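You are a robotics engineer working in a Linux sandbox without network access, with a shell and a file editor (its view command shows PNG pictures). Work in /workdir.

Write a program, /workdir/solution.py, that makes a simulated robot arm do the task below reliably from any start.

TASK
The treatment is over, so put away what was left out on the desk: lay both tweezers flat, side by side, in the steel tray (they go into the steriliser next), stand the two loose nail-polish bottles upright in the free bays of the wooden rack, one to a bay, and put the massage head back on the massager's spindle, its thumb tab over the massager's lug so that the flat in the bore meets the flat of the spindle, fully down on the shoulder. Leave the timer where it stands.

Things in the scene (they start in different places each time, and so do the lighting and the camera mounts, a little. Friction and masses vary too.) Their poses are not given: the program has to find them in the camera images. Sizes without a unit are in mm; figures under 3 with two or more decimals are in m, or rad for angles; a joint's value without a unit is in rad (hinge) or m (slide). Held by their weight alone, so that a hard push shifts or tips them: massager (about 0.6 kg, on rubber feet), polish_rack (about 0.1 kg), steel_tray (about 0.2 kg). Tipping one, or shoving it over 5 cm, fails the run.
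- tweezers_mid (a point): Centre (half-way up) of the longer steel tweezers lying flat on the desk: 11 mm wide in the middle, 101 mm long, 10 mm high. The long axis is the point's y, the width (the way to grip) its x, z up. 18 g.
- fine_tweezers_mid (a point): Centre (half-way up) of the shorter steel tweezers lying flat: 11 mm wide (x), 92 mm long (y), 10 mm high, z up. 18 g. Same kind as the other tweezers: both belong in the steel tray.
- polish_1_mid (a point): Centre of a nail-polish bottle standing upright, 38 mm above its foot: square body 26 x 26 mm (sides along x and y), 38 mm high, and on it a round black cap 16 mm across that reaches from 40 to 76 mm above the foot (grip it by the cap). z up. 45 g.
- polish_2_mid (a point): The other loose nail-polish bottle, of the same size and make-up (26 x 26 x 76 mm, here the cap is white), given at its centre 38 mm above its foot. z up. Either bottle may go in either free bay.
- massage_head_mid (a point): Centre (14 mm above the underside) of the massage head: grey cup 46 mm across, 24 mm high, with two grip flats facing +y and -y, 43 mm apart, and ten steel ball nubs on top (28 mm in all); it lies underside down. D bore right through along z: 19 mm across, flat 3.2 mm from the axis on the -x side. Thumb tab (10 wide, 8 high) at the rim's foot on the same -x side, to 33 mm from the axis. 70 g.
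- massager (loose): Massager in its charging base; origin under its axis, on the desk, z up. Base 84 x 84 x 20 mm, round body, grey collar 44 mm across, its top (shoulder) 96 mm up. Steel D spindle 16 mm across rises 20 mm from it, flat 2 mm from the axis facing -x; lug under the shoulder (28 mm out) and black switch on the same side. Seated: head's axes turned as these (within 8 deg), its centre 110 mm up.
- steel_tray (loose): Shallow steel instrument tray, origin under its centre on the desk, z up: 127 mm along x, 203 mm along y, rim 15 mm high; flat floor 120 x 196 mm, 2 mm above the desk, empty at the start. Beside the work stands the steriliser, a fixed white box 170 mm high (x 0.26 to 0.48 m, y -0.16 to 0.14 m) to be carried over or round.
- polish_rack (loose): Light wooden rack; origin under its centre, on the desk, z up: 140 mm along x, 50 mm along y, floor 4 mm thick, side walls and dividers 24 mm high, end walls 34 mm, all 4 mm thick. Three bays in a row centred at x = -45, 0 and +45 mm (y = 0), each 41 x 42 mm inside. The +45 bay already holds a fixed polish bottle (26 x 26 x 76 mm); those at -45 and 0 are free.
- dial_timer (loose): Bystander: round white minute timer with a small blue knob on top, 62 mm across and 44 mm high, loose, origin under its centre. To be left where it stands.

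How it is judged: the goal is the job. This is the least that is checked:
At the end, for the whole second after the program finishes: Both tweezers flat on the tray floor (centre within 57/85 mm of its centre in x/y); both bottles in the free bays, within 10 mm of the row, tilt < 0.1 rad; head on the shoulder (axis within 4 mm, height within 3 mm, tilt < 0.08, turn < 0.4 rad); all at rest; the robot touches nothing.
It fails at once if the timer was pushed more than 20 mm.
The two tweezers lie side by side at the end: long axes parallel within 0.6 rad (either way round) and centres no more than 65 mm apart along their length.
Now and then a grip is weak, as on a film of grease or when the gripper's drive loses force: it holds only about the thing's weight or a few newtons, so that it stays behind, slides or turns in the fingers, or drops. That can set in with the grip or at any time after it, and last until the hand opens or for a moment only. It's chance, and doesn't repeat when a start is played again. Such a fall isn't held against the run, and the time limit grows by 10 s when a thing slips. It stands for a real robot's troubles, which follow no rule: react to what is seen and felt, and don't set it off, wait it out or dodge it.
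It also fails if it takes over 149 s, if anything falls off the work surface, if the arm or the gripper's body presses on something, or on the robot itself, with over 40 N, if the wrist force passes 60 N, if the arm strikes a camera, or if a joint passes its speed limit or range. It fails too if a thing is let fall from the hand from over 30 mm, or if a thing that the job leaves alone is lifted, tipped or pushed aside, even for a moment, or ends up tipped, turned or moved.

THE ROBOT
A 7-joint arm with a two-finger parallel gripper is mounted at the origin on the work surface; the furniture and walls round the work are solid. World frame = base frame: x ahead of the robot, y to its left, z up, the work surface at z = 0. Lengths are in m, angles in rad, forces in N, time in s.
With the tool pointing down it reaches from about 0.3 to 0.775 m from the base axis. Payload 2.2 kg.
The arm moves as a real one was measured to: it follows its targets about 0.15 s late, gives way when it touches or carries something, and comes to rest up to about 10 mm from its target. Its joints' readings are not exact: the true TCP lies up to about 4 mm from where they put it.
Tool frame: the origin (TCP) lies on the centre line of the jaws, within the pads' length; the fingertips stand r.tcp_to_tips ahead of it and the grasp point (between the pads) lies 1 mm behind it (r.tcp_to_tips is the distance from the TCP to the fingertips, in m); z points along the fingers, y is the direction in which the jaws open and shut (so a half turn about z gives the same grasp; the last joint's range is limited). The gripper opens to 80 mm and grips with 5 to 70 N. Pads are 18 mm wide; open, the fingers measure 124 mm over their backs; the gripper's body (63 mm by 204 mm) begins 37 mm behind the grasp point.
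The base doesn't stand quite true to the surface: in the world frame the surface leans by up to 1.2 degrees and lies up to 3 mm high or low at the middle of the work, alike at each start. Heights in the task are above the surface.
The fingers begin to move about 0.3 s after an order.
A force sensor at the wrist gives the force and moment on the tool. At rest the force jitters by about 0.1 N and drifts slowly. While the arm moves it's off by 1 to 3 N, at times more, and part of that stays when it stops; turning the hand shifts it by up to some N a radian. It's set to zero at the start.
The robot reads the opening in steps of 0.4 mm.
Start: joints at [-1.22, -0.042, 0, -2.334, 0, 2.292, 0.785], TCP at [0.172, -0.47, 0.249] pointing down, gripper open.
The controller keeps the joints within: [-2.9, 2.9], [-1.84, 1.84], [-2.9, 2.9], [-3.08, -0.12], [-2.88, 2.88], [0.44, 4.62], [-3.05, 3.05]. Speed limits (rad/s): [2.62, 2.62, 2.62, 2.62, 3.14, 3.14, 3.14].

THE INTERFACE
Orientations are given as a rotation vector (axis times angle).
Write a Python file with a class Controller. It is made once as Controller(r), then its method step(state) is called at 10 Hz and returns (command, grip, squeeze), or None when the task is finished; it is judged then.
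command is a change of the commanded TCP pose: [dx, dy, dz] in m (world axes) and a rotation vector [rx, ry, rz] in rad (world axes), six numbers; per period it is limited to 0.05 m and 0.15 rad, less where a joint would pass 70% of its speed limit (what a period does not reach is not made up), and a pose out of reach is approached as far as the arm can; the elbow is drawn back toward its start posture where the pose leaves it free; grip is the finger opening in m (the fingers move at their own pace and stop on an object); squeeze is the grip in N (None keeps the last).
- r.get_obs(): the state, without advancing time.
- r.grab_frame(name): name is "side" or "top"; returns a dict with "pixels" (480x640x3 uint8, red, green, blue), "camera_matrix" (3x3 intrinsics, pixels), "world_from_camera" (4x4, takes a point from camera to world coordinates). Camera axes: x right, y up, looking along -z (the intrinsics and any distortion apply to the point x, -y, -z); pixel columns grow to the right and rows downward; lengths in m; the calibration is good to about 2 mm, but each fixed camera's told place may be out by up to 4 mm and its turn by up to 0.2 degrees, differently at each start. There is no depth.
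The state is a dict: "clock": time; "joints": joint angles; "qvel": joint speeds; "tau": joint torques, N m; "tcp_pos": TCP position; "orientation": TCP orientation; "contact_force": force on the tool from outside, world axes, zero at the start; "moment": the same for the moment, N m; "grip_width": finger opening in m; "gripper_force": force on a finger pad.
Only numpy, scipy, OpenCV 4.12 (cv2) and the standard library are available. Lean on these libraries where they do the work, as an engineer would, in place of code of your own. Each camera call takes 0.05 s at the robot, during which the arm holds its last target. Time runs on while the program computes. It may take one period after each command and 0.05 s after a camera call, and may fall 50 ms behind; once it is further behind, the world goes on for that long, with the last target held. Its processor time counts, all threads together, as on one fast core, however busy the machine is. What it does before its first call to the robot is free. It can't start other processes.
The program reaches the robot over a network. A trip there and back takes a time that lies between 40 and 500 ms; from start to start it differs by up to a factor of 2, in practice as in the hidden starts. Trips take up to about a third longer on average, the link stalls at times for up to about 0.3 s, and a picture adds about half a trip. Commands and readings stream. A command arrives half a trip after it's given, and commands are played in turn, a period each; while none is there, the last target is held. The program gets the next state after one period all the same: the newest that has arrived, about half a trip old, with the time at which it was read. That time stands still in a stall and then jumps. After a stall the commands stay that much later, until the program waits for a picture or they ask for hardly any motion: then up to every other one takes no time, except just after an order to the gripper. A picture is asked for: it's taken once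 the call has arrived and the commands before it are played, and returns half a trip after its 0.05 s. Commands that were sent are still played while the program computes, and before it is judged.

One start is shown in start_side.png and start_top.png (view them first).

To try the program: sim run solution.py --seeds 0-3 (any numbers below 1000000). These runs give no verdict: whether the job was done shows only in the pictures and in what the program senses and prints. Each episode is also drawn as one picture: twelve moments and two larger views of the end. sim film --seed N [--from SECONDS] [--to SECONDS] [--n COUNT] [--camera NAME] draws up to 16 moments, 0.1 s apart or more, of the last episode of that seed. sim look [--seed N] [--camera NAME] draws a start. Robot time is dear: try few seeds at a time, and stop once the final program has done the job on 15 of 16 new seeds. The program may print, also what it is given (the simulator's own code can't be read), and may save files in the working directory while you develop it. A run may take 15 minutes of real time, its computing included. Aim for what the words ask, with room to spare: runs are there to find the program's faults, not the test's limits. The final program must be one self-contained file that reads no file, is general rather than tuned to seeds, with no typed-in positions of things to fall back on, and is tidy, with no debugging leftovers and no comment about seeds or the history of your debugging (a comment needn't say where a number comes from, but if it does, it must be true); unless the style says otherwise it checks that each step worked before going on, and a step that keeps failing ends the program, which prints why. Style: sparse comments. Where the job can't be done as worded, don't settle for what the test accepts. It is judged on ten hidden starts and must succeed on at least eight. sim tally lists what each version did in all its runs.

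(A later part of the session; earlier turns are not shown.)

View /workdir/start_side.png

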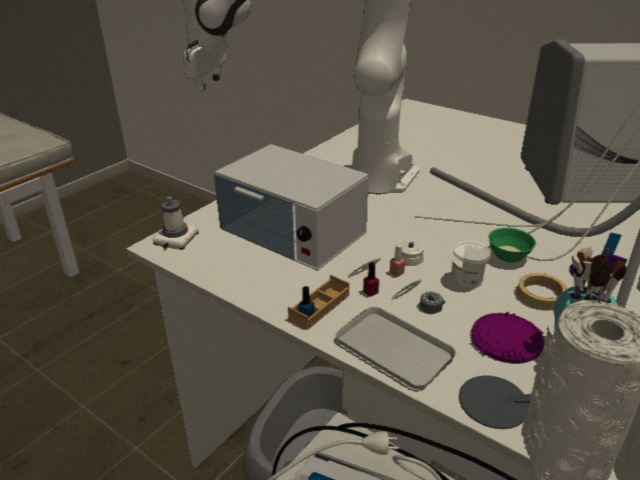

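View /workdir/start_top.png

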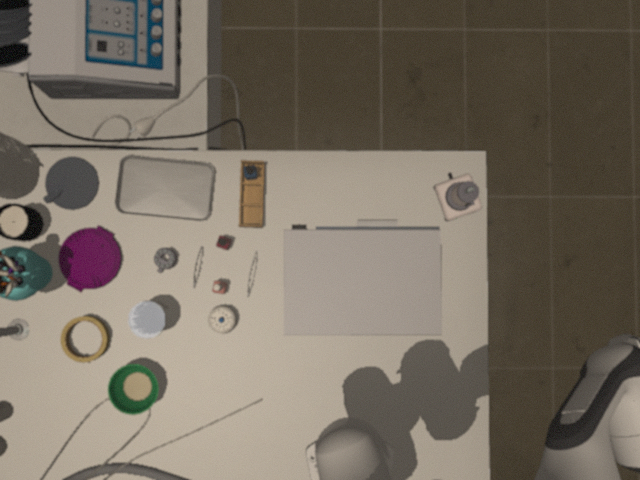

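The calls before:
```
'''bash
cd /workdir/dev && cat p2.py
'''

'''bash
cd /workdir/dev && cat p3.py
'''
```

```text
# ---------------------------------------------------------------- the arm

LINKS = [(0, .333, 0), (0, 0, -1), (0, .316, 1), (.0825, 0, 1), (-.0825, .384, -1), (0, 0, 1), (.088, 0, 1)]
# True angles less the readings, calibrated from pictures and touches.
JOINT_ZEROS = np.array([-5.5, 6.4, 7.1, 1.9, -1.9, -4., 0]) * 1e-3
SPEED_LIMITS = np.array([2.62] * 4 + [3.14] * 3)
WRIST_TO_FLANGE, WRIST_TO_TCP = .107, .2112
JOINT_STIFFNESS, TOOL_STIFFNESS = np.diag([40., 30, 50, 25, 35, 25, 10]), np.diag([750., 750, 750, 15, 15, 15])
JOINT_DAMPING, TOOL_DAMPING = np.diag([4., 6, 5, 5, 3, 2, 1]), np.diag([37., 37, 37, 2, 2, 2])
FRICTION = np.array([.5, 1.2, .5, 1., .5, .85, .4])
LEVER = np.array([1, 1, 1, .1, .1, .1])
TOOL_TURN = pose(yaw=-np.pi / 4)
SQUEEZE = 30.


def kinematics(q, reach=WRIST_TO_TCP):
    """Tool pose and Jacobian."""
    T, frames = inv(DESK), []
    for (a, d, bend), angle in zip(LINKS, q):
        c, s, k = np.cos(angle), np.sin(angle), 1 - abs(bend)
        T = T @ [[c, -s, 0, a], [s * k, c * k, -bend, -bend * d], [s * bend, c * bend, k, k * d], [0, 0, 0, 1]]
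        frames.append(T)
    T = shifted(T, reach * T[:3, 2]) @ TOOL_TURN
    axes, origins = np.array(frames)[:, :3, 2], np.array(frames)[:, :3, 3]
    return T, np.vstack([np.cross(axes, T[:3, 3] - origins).T, axes.T])


def trajectory(start, goals, speed=.45, accel=1., overlap=.4):
    """Poses a period apart, through the goals in minimum-jerk legs that overlap at the corners."""
    legs, begin, last = [], 0., None
    for a, b in zip([start, *goals], goals):
        v = difference(b, a)
        length = np.linalg.norm(v[:3])
        duration = max(.2, 1.875 * length / speed, np.sqrt(5.8 * length / accel), 1.5 * abs(v[5]), 3 * np.hypot(*v[3:5]))
        if last:
            begin += last - overlap * min(duration, last)
        legs.append((v, begin, duration))
        last = duration
    path = []
    for t in np.arange(0, begin + last + .1, .1):
        T = start
        for v, first, duration in legs:
            u = min(max((t - first) / duration, 0), 1)
            T = shifted(T, v * u ** 3 * (10 - 15 * u + 6 * u * u))
        path.append(T)
    return path


class Arm:
    """Follows a reference pose, cancelling the joints' friction and trimming away the error that is left.

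    Its motions are generators that yield one reference pose a period.
    """

    def __init__(self, state):
        self.clock = None
        self.read(state)
        self.ref = self.sent = self.pose
        self.slack, self.trimming = np.zeros(7), np.ones(6)
        self.trim, self.usual_trim = np.zeros(6), np.zeros(6)
        self.past = deque([(self.ref, self.trim)] * 9, 9)
        self.lifts = deque([0.] * 10, 10)
        self.opening = PADS_OPENING

    def read(self, state):
        self.fresh, self.clock = state['clock'] != self.clock, state['clock']
        self.q, self.force = state['joints'] + JOINT_ZEROS, np.array(state['contact_force'])
        self.width, self.pad_force = state['grip_width'], state['gripper_force']
        self.pose, self.jacobian = kinematics(self.q)

    def empty(self):
        return self.width < 3 * MM

    def weak(self):
        return self.pad_force < SQUEEZE / 2

    def joints_at(self, ref):
        return self.q + np.linalg.pinv(self.jacobian) @ difference(ref, self.pose)

    def command(self, ref):
        q = self.joints_at(ref)
        J, flange = kinematics(q)[1], kinematics(q, WRIST_TO_FLANGE)[1]
        rates = np.linalg.pinv(J) @ difference(ref, self.ref) * 10
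        self.slack = np.clip(self.slack + rates / .02, -1, 1)
        torque = FRICTION * self.slack + (flange.T @ TOOL_DAMPING @ flange + JOINT_DAMPING) @ rates
        lead = J @ (np.linalg.solve(flange.T @ TOOL_STIFFNESS @ flange + JOINT_STIFFNESS, torque) - .07 * rates)

        # The lag varies, so the error is taken to the nearest point of the recent path.
        recent = np.array([difference(T, self.pose) for T, _ in list(self.past)[1:7]])
        path = np.linspace(recent[:-1], recent[1:], 12).reshape(-1, 6)
        error = path[np.argmin(np.linalg.norm(path * LEVER, axis=1))]
        if np.linalg.norm((recent[0] - recent[-1]) * LEVER) > .035:
            self.trim = self.trim + .15 * (self.usual_trim - self.trim)
        elif self.fresh:
            pending, limit = self.trim - self.past[-5][1], np.repeat([.012, .04], 3)
            self.trim = np.clip(self.trim + self.trimming * np.repeat([.3, .15], 3) * (error - pending),
                                self.usual_trim - limit, self.usual_trim + limit)
            self.usual_trim = self.usual_trim + .015 * self.trimming * (self.trim - self.usual_trim)

        self.ref = ref
        self.past.append((ref, self.trim))
        if self.fresh:
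            self.lifts.append(self.force[2])
        target = shifted(ref, lead + self.trim)
        step, self.sent = difference(target, self.sent), target
        return (step.reshape(2, 3) @ DESK[:3, :3].T).ravel(), self.opening, SQUEEZE

    def wait(self, seconds):
        for _ in range(round(seconds * 10)):
            yield self.ref

    def follow(self, path, abort=lambda: False):
        """Runs along a path, slower where a joint would be too fast; returns False if it was cut short."""
        self.trimming, progress, pace, calm = np.ones(6), 0., 1., self.force
        while progress < len(path) - 1 and pace > .2:
            if np.linalg.norm(self.force - calm) > 22:
                raise Failure('the hand ran into something')
            if pace < 1 or abort():
                pace *= .55
            k = int(progress)
            rates = np.linalg.pinv(kinematics(self.joints_at(self.ref))[1]) @ difference(path[k + 1], path[k]) * 10
            progress = min(progress + pace / max(1, np.max(abs(rates) / SPEED_LIMITS) / .5), len(path) - 1)
            k = min(int(progress), len(path) - 2)
            yield shifted(path[k], (progress - k) * difference(path[k + 1], path[k]))
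        return pace == 1

    def move(self, *goals, **options):
        yield from self.follow(trajectory(self.ref, goals, **options))

    def lower(self, height, beyond=0., fast=.04, slow=.014, force=3., steer=True):
        """Goes straight down to a height, or on for a little way beyond; returns whether something was felt."""
        self.trimming = np.array([1, 1, 0, 1, 1, 1]) * steer
        end, speed, late = height - beyond - (4 * MM if beyond else 0), 0., 0
        while late < 8 and self.pose[2, 3] > height - beyond + .7 * MM and not self.empty():
            speed = min(speed + .015, np.clip(3 * (self.ref[2, 3] - height - 2 * MM), slow, fast))
            late += self.ref[2, 3] <= end + 1e-6
            yield raised(self.ref, -np.clip(self.ref[2, 3] - end, 0, speed / 10))
            zero = np.median(list(self.lifts)[:-2])
            if self.force[2] - zero > force and self.lifts[-1] - zero > force / 2:
                trimming, self.trimming = self.trimming, np.zeros(6)
                if self.pose[2, 3] > height + 4 * MM:
                    yield from self.wait(.3)
                if self.force[2] - zero > force / 2:
                    return True
                self.trimming, speed = trimming, 0.
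        return False

    def ease(self):
        """Takes the load off after a touch."""
        self.ref = raised(self.ref, max(self.pose[2, 3] - self.ref[2, 3] - 1 * MM, 0))

    def grip(self, opening):
        """Works the fingers and waits until they have stopped."""
        self.trimming, self.opening, start, last = np.zeros(6), opening, self.width, self.width
        for _ in range(25):
            yield self.ref
            if self.fresh:
                stopped = abs(self.width - last) < .5 * MM and abs(self.width - start) > 2 * MM
                if stopped or abs(self.width - opening) < 1.5 * MM:
                    return
                last = self.width


# ---------------------------------------------------------------- clearance

def box_points(x, y, z, step=11):
    """Points on the surface of a box given by its (low, high) bounds in mm."""
    grid = np.array(list(product(*[np.linspace(a, b, int((b - a) / step) + 2) for a, b in (x, y, z)])))
    return np.unique(grid[((grid == grid.min(0)) | (grid == grid.max(0))).any(1)], axis=0) * MM


def tube_points(radius, heights):
    return np.vstack([np.c_[disc(radius, n=16), np.full(16, z)] for z in heights]) * MM


BODY = np.vstack([box_points((-31.5, 31.5), (-102, 102), (-38, -38)),
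                  box_points((-31.5, 31.5), (-102, 102), (-104, -38), 16),
                  box_points((-35, 35), (45, 95), (-150, -104), 25),
                  tube_points(45, [-104, -125, -150, -180, -210])])
FINGER = np.array([[x, y, z] for z, back in ((8, 13), (-10, 14), (-25, 20), (-38, 22))
                   for x in (-9.5, 0, 9.5) for y in (0, back)]) * MM
FOREARM = np.array([[x - 88, y, z] for y, radius in ((-52, 44), (-20, 44), (20, 46), (60, 55), (100, 55), (138, 50))
                    for x, z in disc(radius, n=12)]) * MM

# Solids as (x, y, half length, half width, corner radius, top) in mm, in the thing's own frame.
SOLIDS = {
    'steriliser': [(370, -10, 110, 150, 0, 170), (490, -10, 12, 135, 0, 150)],
    'clutter': [(190, 572, 138, 200, 40, 88), (400, 590, 85, 100, 50, 35), (500, 830, 300, 200, 0, 400)],
    'rack': [(0, 0, 70, 25, 0, 24), (-68, 0, 2, 25, 0, 34), (68, 0, 2, 25, 0, 34),
             (45, 0, 15, 15, 0, 43), (45, 0, 8, 8, 8, 80)],
    'massager': [(0, 0, 42, 42, 6, 20), (0, 0, 30, 30, 30, 32), (0, 0, 26, 26, 26, 96), (0, 0, 8, 8, 8, 116)],
    'tray': [(x, 0, 3, 101, 0, 15) for x in (-61, 61)] + [(0, y, 63, 3, 0, 15) for y in (-99, 99)],
    'timer': [(0, 0, 31, 31, 31, 35), (0, 0, 7, 7, 7, 44)],
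    'bottle': [(0, 0, 13, 13, 2, 39), (0, 0, 8, 8, 8, 76)],
    'head': [(0, 0, 23, 23, 23, 28), (-28, 0, 5, 5, 0, 8)],
    'tweezers': [(0, 0, 5.5, 50, 5, 10)],
}
LOADS = {'bottle': np.vstack([box_points((-13, 13), (-13, 13), (0, 38), 26), tube_points(8, [76])[::4]]),
         'head': np.vstack([tube_points(23, [0, 28]), [[-33 * MM, 0, 0]]]),
         'tweezers': box_points((-5, 5), (-50, 50), (0, 10), 20)}
NO_LOAD = np.zeros((0, 3))


def finger_points(opening):
    finger = FINGER + [0, opening / 2, 0]
    return np.vstack([finger, finger * [1, -1, 1]])


def wrist_frame(tool):
    """At the wrist: z up the tool, y roughly along the sixth joint's axis."""
    T, up = shifted(tool, -WRIST_TO_TCP * tool[:3, 2]), -tool[:3, 2]
    ahead = np.cross([-T[1, 3], T[0, 3], 0], up)
    ahead /= np.linalg.norm(ahead)
    T[:3, :3] = np.c_[ahead, np.cross(up, ahead), up]
    return T


def heading(tool):
    """The hand's turn about the vertical, counted within the last joint's range; None if out of reach."""
    wrist = wrist_frame(tool)
    turn = wrap(yaw_of(inv(wrist) @ tool) - .785)
    if .3 < np.hypot(*wrist[:2, 3]) < .76 and abs(turn) < 2.6 and tilt_of(wrist) < .9 and abs(tool[2, 1]) < .35:
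        return np.arctan2(wrist[1, 3], wrist[0, 3]) + .785 + turn


class Obstacles:
    def __init__(self, things):
        rows = []
        for thing in things:
            T = thing.pose
            if tilt_of(T) < .3:
                rows += [(*apply(T, [x * MM, y * MM, top * MM]), yaw_of(T), a * MM, b * MM, r * MM)
                         for x, y, a, b, r, top in SOLIDS[thing.kind]]
            else:
                points = apply(T, LOADS[thing.kind])
                centre, sides, angle = cv2.minAreaRect(np.float32(points[:, :2]))
                rows.append((*centre, points[:, 2].max(), np.radians(angle), sides[0] / 2, sides[1] / 2, 0))
        self.rows = np.float32(rows).T

    def distance(self, points):
        """The least distance, 30 mm at most, from the points to a solid."""
        points = np.float32(points)
        x, y, top, yaw, a, b, r = self.rows[:, self.rows[2] > points[:, 2].min() - .03]
        px, py, pz = points.T[..., None]
        c, s = np.cos(yaw), np.sin(yaw)
        u, v = abs(c * (px - x) + s * (py - y)) - a + r, abs(c * (py - y) - s * (px - x)) - b + r
        beside, above = np.hypot(u.clip(0), v.clip(0)) + np.maximum(u, v).clip(None, 0) - r, pz - top
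        return np.min(np.hypot(beside.clip(0), above.clip(0)) + np.maximum(beside, above).clip(None, 0), initial=.03)

    def clearance(self, tool, opening, load=NO_LOAD):
        body = np.vstack([apply(tool, BODY), apply(wrist_frame(tool), FOREARM)])
        return min(self.distance(body), body[:, 2].min() + 5 * MM,
                   self.distance(apply(tool, np.vstack([finger_points(opening), load]))))

    def route(self, start, goal, opening, load=NO_LOAD):
        """Up, over and down, no higher than it takes to keep clear."""
        ends = [(T, self.clearance(T, opening, load) - 2 * MM) for T in (start, goal)]
        for height in np.arange(max(min(start[2, 3], goal[2, 3]), .07), .38, .015):
            corners = [raised(T, height - T[2, 3]) for T in (start, goal) if T[2, 3] < height - 2 * MM]
            path = trajectory(start, corners + [goal])
            if all(self.clearance(T, opening, load) >= min(.016, *[room + .4 * apart(T, end) for end, room in ends])
                   for T in path[2::2]):
                break
        return path
```

```text
# ---------------------------------------------------------------- the scene

WORK_AREA = ON_DESK & (CELLS[..., 0] < .64) & (CELLS[..., 1] < np.interp(CELLS[..., 0], [.32, .35, .48, .5], [.34, .47, .47, .53]))
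SHAPES = {'bottle': BOTTLE, 'head': HEAD, 'tweezers': TWEEZERS, 'rack': RACK, 'massager': MASSAGER,
          'tray': TRAY, 'timer': TIMER, 'steriliser': STERILISER}
PLACES = {'bottle': [pose(x * MM, 0, 4 * MM) for x in (0, -45)],
          'head': [pose(-.2 * MM, 0, 96 * MM)],
          'tweezers': [pose(x * MM, 0, 2 * MM) for x in (19, -19)]}
# Other ways to lie, about the point that the detector finds.
TOPPLED = {'bottle': [pose(-19 * MM, 0, 13 * MM, pitch=np.pi / 2)],
           'head': [pose(-14 * MM, 0, 22 * MM, pitch=np.pi / 2) @ pose(yaw=k * np.pi / 6) for k in (0, -1, 1, -2, 2, -3, 3, -4, 4)]
                   + [pose(z=28 * MM, roll=np.pi)]}


@dataclass(eq=False)
class Thing:
    kind: str
    pose: np.ndarray
    place: int = None
    tries: int = 0


class Scene:
    """Where everything is, as last seen."""

    def __init__(self, views, shots, q):
        """Finds everything in the views, and sets the cameras right against the arm (in the shots) and each other."""
        top, side = views
        told = [view.T for view in views]
        tool, cap = kinematics(q)[0], apply(kinematics([*q[:6], 0])[0], WRIST_CAP)
        marks = [(0, cap, find_wrist_cap(shots[0], cap), .2), (1, tool[:3, 3], find_pads(shots[1], tool), [.15, .6])]

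        def calibrate(pairs):
            self.corrections = camera_corrections([(view.K, T) for view, T in zip(views, told)], marks, pairs)
            for view, T, correction in zip(views, told, self.corrections):
                view.T = T @ correction

        calibrate([])
        rack = find_rack(top)
        bottles = [find_bottle([top], xy) for xy in red_spots(top, WORK_AREA)[:2]]
        if len(bottles) < 2:
            raise Failure('two loose bottles are not to be seen')
        self.sun = top.sun = side.sun = find_sun(top, bottles)
        free = WORK_AREA & ~(near(rack[:2, 3], .08) | near(bottles[0][:2, 3], .03) | near(bottles[1][:2, 3], .03))
        massager = find_massager(top, free)
        (xy, _), = dark_discs(top, .02, 23, 1, free & ~near(massager[:2, 3], .06))
        things = [Thing('rack', rack), Thing('massager', massager), Thing('head', find_head(views, xy)),
                  *[Thing('bottle', T) for T in bottles]]

        pairs = []
        for thing, z in zip(things, (.02, .07, .018, .03, .03)):
            seen = [fit([view], SHAPES[thing.kind], thing.pose, axes) for view, axes in zip(views, ((0, 1), (1, 2)))]
            pairs.append((apply(thing.pose, [0, 0, z]), *[v.project(apply(T, [0, 0, z])) for v, T in zip(views, seen)]))
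        calibrate(pairs)
        for thing in things:
            thing.pose = fit(views, SHAPES[thing.kind], thing.pose, rounds=4)

        self.rack, self.massager, *self.loose = things
        self.tray = Thing('tray', find_tray(top))
        self.fixtures = [Thing('steriliser', np.eye(4)), Thing('clutter', np.eye(4)), self.rack, self.massager,
                         self.tray, Thing('timer', find_timer(top, ~near(rack[:2, 3], .09)))]
        for _ in range(2):
            self.loose.append(Thing('tweezers', np.eye(4)))
            if not self.locate(views, self.loose[-1], WORK_AREA):
                raise Failure('two tweezers are not to be seen')
        self.first_views, self.first_spots = views, [thing.pose[:2, 3] for thing in self.loose]

    def holder(self, kind):
        return {'bottle': self.rack, 'head': self.massager, 'tweezers': self.tray}[kind]

    def places(self, kind):
        return [self.holder(kind).pose @ place for place in PLACES[kind]]

    def others(self, thing):
        return [other for other in self.fixtures + self.loose if other is not thing]

    def over(self, thing, half, xy):
        return (abs(apply(inv(thing.pose), [*xy, 0])[:2]) < half).all()

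    def footing(self, top, xy, z):
        """The place and the height of the surface for something that the top view shows at xy, z above the desk."""
        high = top.along_ray(xy, z, z + .17)
        if (abs(high - [.37, -.01]) < [.11, .15]).all():
            return high, .17
        return xy, 2 * MM * self.over(self.tray, (.06, .098), xy) + 4 * MM * self.over(self.rack, (.068, .023), xy)

    def locate(self, views, thing, where):
        """Finds a thing within a part of the plan and notes if it is where it belongs; returns whether it was found."""
        finder = {'bottle': self.locate_bottle, 'head': self.locate_head, 'tweezers': self.locate_tweezers}[thing.kind]
        thing.place = None
        return finder(views, thing, where & WORK_AREA)

    def around(self, top, thing, radius=.06):
        return near(top.along_ray(thing.pose[:2, 3], thing.pose[2, 3], 0), radius)

    def disturbed(self, top):
        """Where the desk looks different from at first, or things lay then."""
        now, then = top.tints(.02)[0], self.first_views[0].tints(.02)[0]
        changed = cv2.dilate(np.uint8(cv2.blur(abs(now - then), (3, 3)) > .08), np.ones((15, 15))) > 0
        return np.any([changed] + [near(xy, .03) for xy in self.first_spots], 0)

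    def refresh(self, views, holder, shape):
        """Follows a holder that has been nudged."""
        T = fit(views, shape, holder.pose)
        if apart(T, holder.pose) > 2.5 * MM or abs(wrap(yaw_of(T) - yaw_of(holder.pose))) > .05:
            holder.pose = T

    def locate_bottle(self, views, thing, where):
        top = views[0]
        bodies = [apply(other.pose, [0, 0, .025]) for other in self.others(thing) if other.kind == 'bottle']
        spots = [xy for xy in red_spots(top, where)
                 if all(np.linalg.norm(xy - top.along_ray(body[:2], body[2], .03)) > .018 for body in bodies)]
        if not spots:
            return False
        self.refresh(views, self.rack, RACK)
        xy, z = self.footing(top, min(spots, key=lambda xy: apart(pose(*xy), thing.pose)), .03)
        for k, bay in enumerate(self.places('bottle')):
            if apart(pose(*xy), bay) < .018:
                T = fit(views, RACKED_BOTTLE, pose(*xy, bay[2, 3], yaw_of(bay)))
                leaning = fit(views, RACKED_BOTTLE, T, (0, 1, 2, 3, 4))
                DEBUG(f'  in bay {(inv(bay) @ T)[:3, 3].round(4)} {yaw_of(inv(bay) @ T):.2f} tilt {tilt_of(leaning):.3f} z {leaning[2, 3]:.4f}')
                if apart(T, bay) < .012 and tilt_of(leaning) < .12 and abs(leaning[2, 3] - bay[2, 3]) < 6 * MM:
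                    thing.pose, thing.place = T, k
                    return True
        poses = [find_bottle(views, xy, z), find_toppled(views, BOTTLE, xy, z, TOPPLED['bottle'])]
        if self.over(self.rack, (.085, .04), xy):
            propped = [pose(z=height, pitch=lean) @ pose(z=-.02) for height, lean in ((.022, .5), (.028, 1.), (.033, 1.57))]
            poses.append(find_toppled(views, BOTTLE, xy, z, propped, axes=range(6), rounds=8))
        thing.pose = poses[np.argmin(misfits(views, [(BOTTLE, T) for T in poses]))]
        return True

    def locate_head(self, views, thing, where):
        top, (seat,) = views[0], self.places('head')
        bare = np.mean([likeness(view, first, view.window(HEAD, seat, 0)) for view, first in zip(views, self.first_views)])
        DEBUG(f'  bare {bare:.2f}')
        if apart(thing.pose, seat) < .03 and bare < .75:
            self.refresh(views, self.massager, HEAD_ON_MASSAGER[0])
            seat, = self.places('head')
            costs = misfits(views, [(shape, self.massager.pose) for shape in HEAD_ON_MASSAGER.values()],
                            [(HEAD, seat), (HEAD, raised(seat, .02))])
            gap = list(HEAD_ON_MASSAGER)[costs.argmin()]
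            thing.pose = fit(views, HEAD, raised(seat, gap), (0, 1, 2, 5))
            DEBUG(f'  head costs {costs.round()} {(difference(thing.pose, seat) * 1e3).round(1)}')
            if (abs(difference(thing.pose, seat)[[0, 1, 2, 5]]) < [4 * MM, 4 * MM, 3 * MM, .3]).all():
                thing.place = 0
            return True
        self.refresh(views, self.massager, MASSAGER)
        tall = [other for other in self.others(thing) if other.kind in ('massager', 'rack', 'bottle', 'timer')]
        (xy, score), = dark_discs(top, .02, 23, 1, where & ~self.covered(top, tall))
        if score < .5:
            return False
        xy, z = self.footing(top, xy, .02)
        poses = [find_head(views, xy, z)]
        *sideways, flipped = TOPPLED['head']
        rough = find_toppled(views, HEAD, xy, z, sideways[:1])
        poses += [best_fit(views, HEAD, [rough @ inv(sideways[0]) @ rest for rest in sideways]),
                  find_toppled(views, HEAD, xy, z, [flipped])]
        costs = misfits(views, [(HEAD, T) for T in poses])
        DEBUG(f'  loose head {xy.round(3)} {z} score {score:.2f} {costs.round()}')
        thing.pose = poses[np.argmin(costs * [.85, 1, 1])]
        return True

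    def covered(self, top, things):
        mask = np.zeros(top.image.shape[:2], np.float32)
        for thing in things:
            cv2.fillConvexPoly(mask, top.outline(SHAPES[thing.kind], thing.pose), 1)
        return top.plan(.02, mask) > 0

    def locate_tweezers(self, views, thing, where):
        lines = 0
        for view, share in zip(views, (.65, .35)):
            ridges = view.ridges(9)
            for other in self.others(thing):
                if other.kind == 'tray':
                    rim = view.project(apply(other.pose, np.c_[rect(124, 200, round_by=19), np.full(16, 8)] * MM))
                    cv2.polylines(ridges, [np.int32(rim + .5)], True, 0, 7)
                elif other.kind in SHAPES:
                    hull = view.outline(SHAPES[other.kind], other.pose)
                    cv2.polylines(cv2.fillConvexPoly(ridges, hull, 0), [hull], True, 0, 4)
            lines = lines + share * view.plan(.005, ridges).clip(0, .15)
        (T, score), (T2, s2) = sweep(lines, TWEEZERS_STAMPS, where, 2)
        DEBUG(f'  tweezers {T[:2, 3].round(3)} {score:.3f} next {T2[:2, 3].round(3)} {s2:.3f}')
        if score < .035:
            return False
        thing.pose = fit(views, TWEEZERS, raised(T, self.footing(views[0], T[:2, 3], 0)[1]))
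        for k, place in enumerate(self.places('tweezers')):
            off = inv(place) @ thing.pose
            if abs(off[0, 3]) < .012 and abs(off[1, 3]) < .02 and abs(wrap(yaw_of(off), np.pi)) < .2:
                thing.place = k
                DEBUG(f'  in tray {off[:3, 3].round(4)} {yaw_of(off):.2f}')
        return True


def DEBUG(text):
    print(text)


# ---------------------------------------------------------------- planning

LOOKOUT = hand(.43, 0, .22, .75)
UNDER_LOOKOUT = (CELLS[..., 0] < .56) & (abs(CELLS[..., 1]) < .165)
ROOM, TIGHT = 8 * MM, 1.5 * MM
TURNS = {'bottle': 4, 'head': 1, 'tweezers': 2}
# Ways to hold a thing: the tool's pose in the thing's frame, opening, width and cost.
GRASPS = {
    'bottle': [(hand(0, 0, .057, yaw, pitch), .034, .015, 4 * abs(pitch))
               for yaw, pitch in product(np.arange(24) * np.pi / 12, (0, -.4, .4, -.72, .72, -.85, .85))]
              + [(hand(0, 0, z, yaw, k * pitch), width + .016, width, 5)
                 for yaw, k, pitch in product(np.arange(4) * np.pi / 2, (-1, 1), (1.1, 1.35, 1.57, 1.9, 2.2))
                 for z, width in ((.014, .026), (.028, .026), (.052, .015)) if pitch > 1.1 or z > .02],
    'head': [(hand(0, 0, z, yaw, pitch), .06, .043, 2 * abs(pitch) + 100 * (z - .015))
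             for z, yaw, pitch in product((.015, .019), (0, np.pi), (0, -.2, .2, -.4, .4))]
            + [(hand(0, 0, .018, k * np.pi / 6), .062, .045, 3) for k in range(12) if k % 3]
            + [(hand(0, 0, .014, k * np.pi / 6, quarters * np.pi / 4), .062, .044, 4)
               for k, quarters in product(range(12), (-3, -2, -1, 1, 2, 3, 4)) if k % 6 != 3],
    'tweezers': [(hand(shift, 0, .0095, yaw), .032 + 2 * abs(shift), .011, 60 * abs(shift))
                 for yaw, shift in product((-np.pi / 2, np.pi / 2), (0, -.008, .008, -.016, .016))],
}


@dataclass
class Move:
    grasp: np.ndarray
    put: np.ndarray
    opening: float
    width: float
    cost: float
    plain: bool
    final: bool = True
    room: float = 0.


@dataclass
class Push:
    poses: list
    opening: float
    room: float


def plan_move(obstacles, kind, start, goal, turns):
    """The cheapest way to take a thing from one pose to another with room to spare, or else the roomiest."""
    floor = apply(start, LOADS[kind])[:, 2].min()
    goals = [goal @ pose(yaw=2 * np.pi * k / turns) @ inv(start) for k in range(turns)]
    moves, rest = [], heading(LOOKOUT)
    for grasp, opening, width, cost in GRASPS[kind]:
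        pick = start @ grasp
        first = heading(pick)
        if first is None:
            continue
        pick = raised(pick, max(floor + 1.5 * MM - apply(pick, finger_points(opening))[:, 2].min(), 0))
        for put in (change @ pick for change in goals):
            last = heading(put)
            if last is not None and abs(np.diff([rest, first, last, rest])).max() < 2.9:
                turning = abs(np.diff([rest, first, last, rest])) @ [.5, 1, .5]
                moves.append(Move(pick, put, opening, width, cost + turning, cost < 1.5))
    best = None
    for move in sorted(moves, key=lambda m: m.cost)[:120]:
        if best and (best.room >= ROOM + 4 * MM or best.room >= ROOM and move.cost > best.cost + 1):
            break
        move.room = min(obstacles.clearance(move.grasp, move.opening), obstacles.clearance(move.put, move.width + .008))
        if best is None or move.room > best.room + 1 * MM:
            best = move
    return best


def plan_detour(obstacles, kind, start, goal):
    """A move to an open spot, to lie so that the thing can be taken from there to its goal."""
    if not any(heading(start @ grasp) is not None and obstacles.clearance(raised(start @ grasp, 2 * MM), opening) > TIGHT
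               for grasp, opening, _, _ in GRASPS[kind]):
        return None
    for (x, y), rest, eighths in product([(.41, .33), (.42, .28), (.43, .4), (.58, 0)], [np.eye(4), TOPPLED[kind][0]],
                                         (2, -2, 0, 4, 1, -1, 3, -3)):
        spot = pose(x, y, 0, eighths * np.pi / 4) @ rest
        if obstacles.distance(apply(spot, LOADS[kind])) > .012 and apart(spot, start) > .02:
            move = plan_move(obstacles, kind, start, spot, 1)
            onward = move and move.room > TIGHT and plan_move(obstacles, kind, spot, goal, TURNS[kind])
            if onward and onward.room >= ROOM:
                move.final = False
                return move


def plan_push(obstacles, start):
    """Tweezers by a wall leave no room for the hand across them, so the fingers' sides slide them out first."""
    best, across = None, yaw_of(start)
    square = round(across / (np.pi / 2)) * np.pi / 2
    for way in square, square + np.pi, across, across + np.pi:
        frame = pose(*start[:3, 3], way)
        half = np.pi * (heading(frame @ hand()) is None)
        for travel in .044, .056:
            end = frame @ pose(travel)
            room = max(obstacles.clearance(end @ grasp, opening) for grasp, opening, _, _ in GRASPS['tweezers'][:3])
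            if room >= ROOM + 8 * MM and obstacles.distance(apply(end, LOADS['tweezers'])) > 5 * MM:
                break
        else:
            continue
        for shift, lean, roll in product((0, -.008, .008, -.016, .016, -.024, .024), (.1, .2), (0, -.04, .04)):
            opening = .024 + 2 * abs(shift)
            back = .021 + (opening / 2 + .01) * abs(np.sin(way - across))
            poses = [frame @ pose(x, shift, .012 + .009 * pitch, 0, pitch, roll) @ hand(yaw=half)
                     for x, pitch in ((-back, lean), (.018 - back, 0), (travel - .0145, 0))]
            room = min(obstacles.clearance(T, opening) for T in poses) - .05 * abs(shift) - .005 * lean - .01 * abs(roll)
            if best is None or room > best.room:
                best = Push(poses, opening, room)
    return best


def next_step(scene):
    """A thing and what to do with it: plain grasps come first, then awkward ones, then ways to make room."""
    jobs = []
    for thing in scene.loose:
        if thing.place is None:
            taken = [other.place for other in scene.loose if other.kind == thing.kind]
            goal = next(T for k, T in enumerate(scene.places(thing.kind)) if k not in taken)
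            obstacles = Obstacles(scene.others(thing))
            move = plan_move(obstacles, thing.kind, thing.pose, goal, TURNS[thing.kind])
            if move and move.room >= ROOM and (move.plain or thing.tries):
                return thing, move
            jobs.append((thing, obstacles, goal, move))
    options = [(thing, move) for thing, _, _, move in jobs if move]
    for thing, obstacles, goal, _ in jobs:
        if all(step.room < ROOM - 2 * MM for _, step in options):
            step = (plan_push(obstacles, thing.pose) if thing.kind == 'tweezers'
                    else plan_detour(obstacles, thing.kind, thing.pose, goal))
            options += [(thing, step)] if step else []
    thing, step = max(options, key=lambda option: option[1].room, default=(jobs[0][0], None))
    if step is None or step.room < TIGHT:
        raise Failure(f'there is no room for the hand at the {thing.kind}')
    return thing, step


# ---------------------------------------------------------------- the job

HOVER = {'bottle': .046, 'head': .038, 'tweezers': .024}


class Controller:
    def __init__(self, r):
        self.r = r
        self.arm = Arm(r.get_obs())
        self.home, self.scene = self.arm.pose, None
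        self.job = self.work()

    def step(self, state):
        self.arm.read(state)
        try:
            return self.arm.command(next(self.job))
        except StopIteration:
            self.say('everything is put away')
        except Failure as reason:
            self.say(f'stopped: {reason}')
        return None

    def say(self, text):
        print(f'{self.arm.clock:5.1f} s  {text}')

    def look(self, count=1):
        corrections, sun = (self.scene.corrections, self.scene.sun) if self.scene else ([np.eye(4)] * 2, None)
        return [View([self.r.grab_frame(name) for _ in range(count)], correction, sun)
                for name, correction in zip(('top', 'side'), corrections)]

    def work(self):
        arm = self.arm
        views = self.look(2)
        yield from arm.move(LOOKOUT)
        yield from arm.wait(.4)
        shots = self.look()
        arm.read(self.r.get_obs())
        self.scene = Scene(views, shots, arm.q)

        while any(thing.place is None for thing in self.scene.loose):
            thing, step = next_step(self.scene)
            DEBUG(f'{arm.clock:5.1f} {thing.kind} {type(step).__name__} room {step.room:.4f} at {thing.pose[:3, 3].round(3)} {yaw_of(thing.pose):.2f} tilt {tilt_of(thing.pose):.2f}' + (f' cost {step.cost:.2f} yaw {yaw_of(step.grasp):.2f} pitch {np.pi - tilt_of(step.grasp):.2f} final {step.final}' if isinstance(step, Move) else ''))
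            thing.tries += 1
            if thing.tries > 6:
                raise Failure(f'the {thing.kind} would not be put away')
            fallen = False
            try:
                yield from self.push(thing, step) if isinstance(step, Push) else self.transfer(thing, step)
            except Setback as reason:
                self.say(f'{thing.kind}: {reason}')
                fallen = isinstance(reason, Fall)
            yield from self.check(thing, fallen)

    def check(self, thing, fallen):
        """Looks at what became of a thing; after a fall, from where the arm hides nothing, and at its neighbours too."""
        scene, arm = self.scene, self.arm
        found = False
        if not fallen and Obstacles(scene.others(None)).clearance(LOOKOUT, .08) > .02:
            yield from self.travel(LOOKOUT)
            views = self.look()
            found = scene.locate(views, thing, scene.around(views[0], thing) & ~UNDER_LOOKOUT)
        if not found:
            yield from arm.move(*[raised(T, .29 - T[2, 3]) for T in (arm.ref, shifted(LOOKOUT, [0, -.1, 0]), self.home)])
            views = self.look(2)
            if not scene.locate(views, thing, scene.disturbed(views[0])):
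                raise Failure(f'the {thing.kind} is lost from sight')
            for other in scene.loose:
                if other is not thing and apart(other.pose, thing.pose) < .15:
                    if not scene.locate(views, other, scene.around(views[0], other, .1)):
                        raise Failure(f'the {other.kind} is lost from sight')
            yield from arm.move(raised(LOOKOUT, .07))
        if thing.place is not None:
            self.say(f'{thing.kind}: in place')

    def travel(self, goal, carried=None, load=NO_LOAD, **options):
        arm = self.arm
        path = Obstacles(self.scene.others(carried)).route(arm.ref, goal, max(arm.opening, arm.width), load)
        return (yield from arm.follow(path, **options))

    def reach(self, tool, opening, hover):
        arm = self.arm
        arm.opening = opening
        yield from self.travel(raised(tool, hover))
        if (yield from arm.lower(tool[2, 3])):
            if arm.pose[2, 3] > tool[2, 3] + 4 * MM:
                yield from arm.move(raised(tool, hover))
                raise Setback('the fingers came down on something')
            arm.ease()

    def release(self):
        arm = self.arm
        arm.ease()
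        yield from arm.grip(min(arm.width + .012, .08))
        yield from arm.move(raised(arm.ref, .035))

    def push(self, thing, push):
        arm = self.arm
        yield from self.reach(push.poses[0], push.opening, .025)
        yield from arm.move(*push.poses[1:], speed=.06, overlap=.6)
        yield from arm.wait(.2)
        yield from arm.move(raised(arm.ref, .04))

    def take_hold(self, thing, move):
        """Closes the fingers on a thing; returns its pose in the hand."""
        arm = self.arm
        yield from arm.grip(0.)
        DEBUG(f'{arm.clock:5.1f}  gripped {arm.width:.4f} {arm.pad_force:.1f} {difference(arm.pose, move.grasp).round(4)}')
        width = arm.width
        if abs(width - move.width) > 4 * MM:
            yield from arm.grip(move.opening)
            yield from arm.move(raised(arm.ref, .04))
            raise Setback(f'the fingers closed to {width / MM:.0f} mm')
        held = shifted(inv(move.grasp) @ thing.pose, (inv(arm.pose) @ move.grasp)[:3, 3])
        held[1, 3] = 0  # the jaws centre it
        return held

    def transfer(self, thing, move):
        arm, kind, start = self.arm, thing.kind, thing.pose
        target = move.put @ inv(move.grasp) @ start

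        def slipping():
            return arm.width < width - 5 * MM

        def turn_back():
            return slipping() or arm.weak() and apart(arm.ref, move.grasp) < .03

        def confirm_held():
            if slipping():
                yield from arm.wait(.5)
            if arm.empty():
                arm.opening = move.opening
                if apart(arm.pose, move.grasp) < .04 and arm.pose[2, 3] < move.grasp[2, 3] + .09:
                    raise Setback('it slipped out of the fingers')
                thing.pose = arm.pose @ held
                raise Fall('it fell out of the fingers')

        yield from self.reach(move.grasp, move.opening, apply(start, LOADS[kind])[:, 2].max() + .024 - move.grasp[2, 3])
        for regrips_left in 2, 1, 0:
            held = yield from self.take_hold(thing, move)
            width, load, put = arm.width, apply(held, LOADS[kind]), target @ inv(held)
            arrived = yield from self.travel(raised(put, HOVER[kind]), thing, load, abort=turn_back)
            if arrived or not regrips_left or arm.ref[2, 3] > move.grasp[2, 3] + 4 * MM:
                break
            self.say(f'{kind}: weak grip, taking hold again')
            yield move.grasp
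            yield from arm.grip(move.opening)

        if arrived:
            down = yield from self.seat(put) if kind == 'head' and move.final else self.set_down(kind, put)
            DEBUG(f'{arm.clock:5.1f}  put {down} {difference(arm.pose, put).round(4)}')
            yield from confirm_held()
            if down:
                thing.pose = arm.pose @ held
                yield from self.release()
                return
            yield from arm.move(raised(put, HOVER[kind]))

        yield from confirm_held()
        if apart(arm.ref, move.grasp) > 3 * MM or arm.ref[2, 3] > move.grasp[2, 3] + .04:
            yield from self.travel(raised(move.grasp, .03), thing, load)
        yield from arm.lower(move.grasp[2, 3], beyond=.006)
        yield from confirm_held()
        yield from self.release()
        raise Setback('put back, as ' + ('it would not go down' if arrived else 'the grip gave way'))

    def set_down(self, kind, put):
        """Lowers a thing until it is felt to rest; returns whether that is at about the right height."""
        arm, height = self.arm, put[2, 3]
        if (yield from arm.lower(height, beyond=.01)) and kind == 'tweezers' and arm.pose[2, 3] > height + 4 * MM:
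            yield from arm.lower(height, beyond=.004, force=5)
        return arm.pose[2, 3] < height + .014

    def seat(self, put):
        """Lowers the head on to the spindle, trying round about if it lands on top; returns whether it went on."""
        arm, height = self.arm, put[2, 3]
        for x, y in [(0, 0), *disc(3.5 * MM, n=6)]:
            if x or y:
                yield from arm.move(raised(arm.ref, arm.pose[2, 3] - arm.ref[2, 3] + .006), shifted(put, [x, y, .034]))
            blocked = yield from arm.lower(height + .014, fast=.014)
            DEBUG(f'{arm.clock:5.1f}  entry {blocked} {difference(arm.pose, put).round(4)}')
            if arm.empty():
                return False
            if not blocked:
                yield from arm.lower(height, beyond=.005, fast=.025, force=5, steer=False)
                return True
        return False
```

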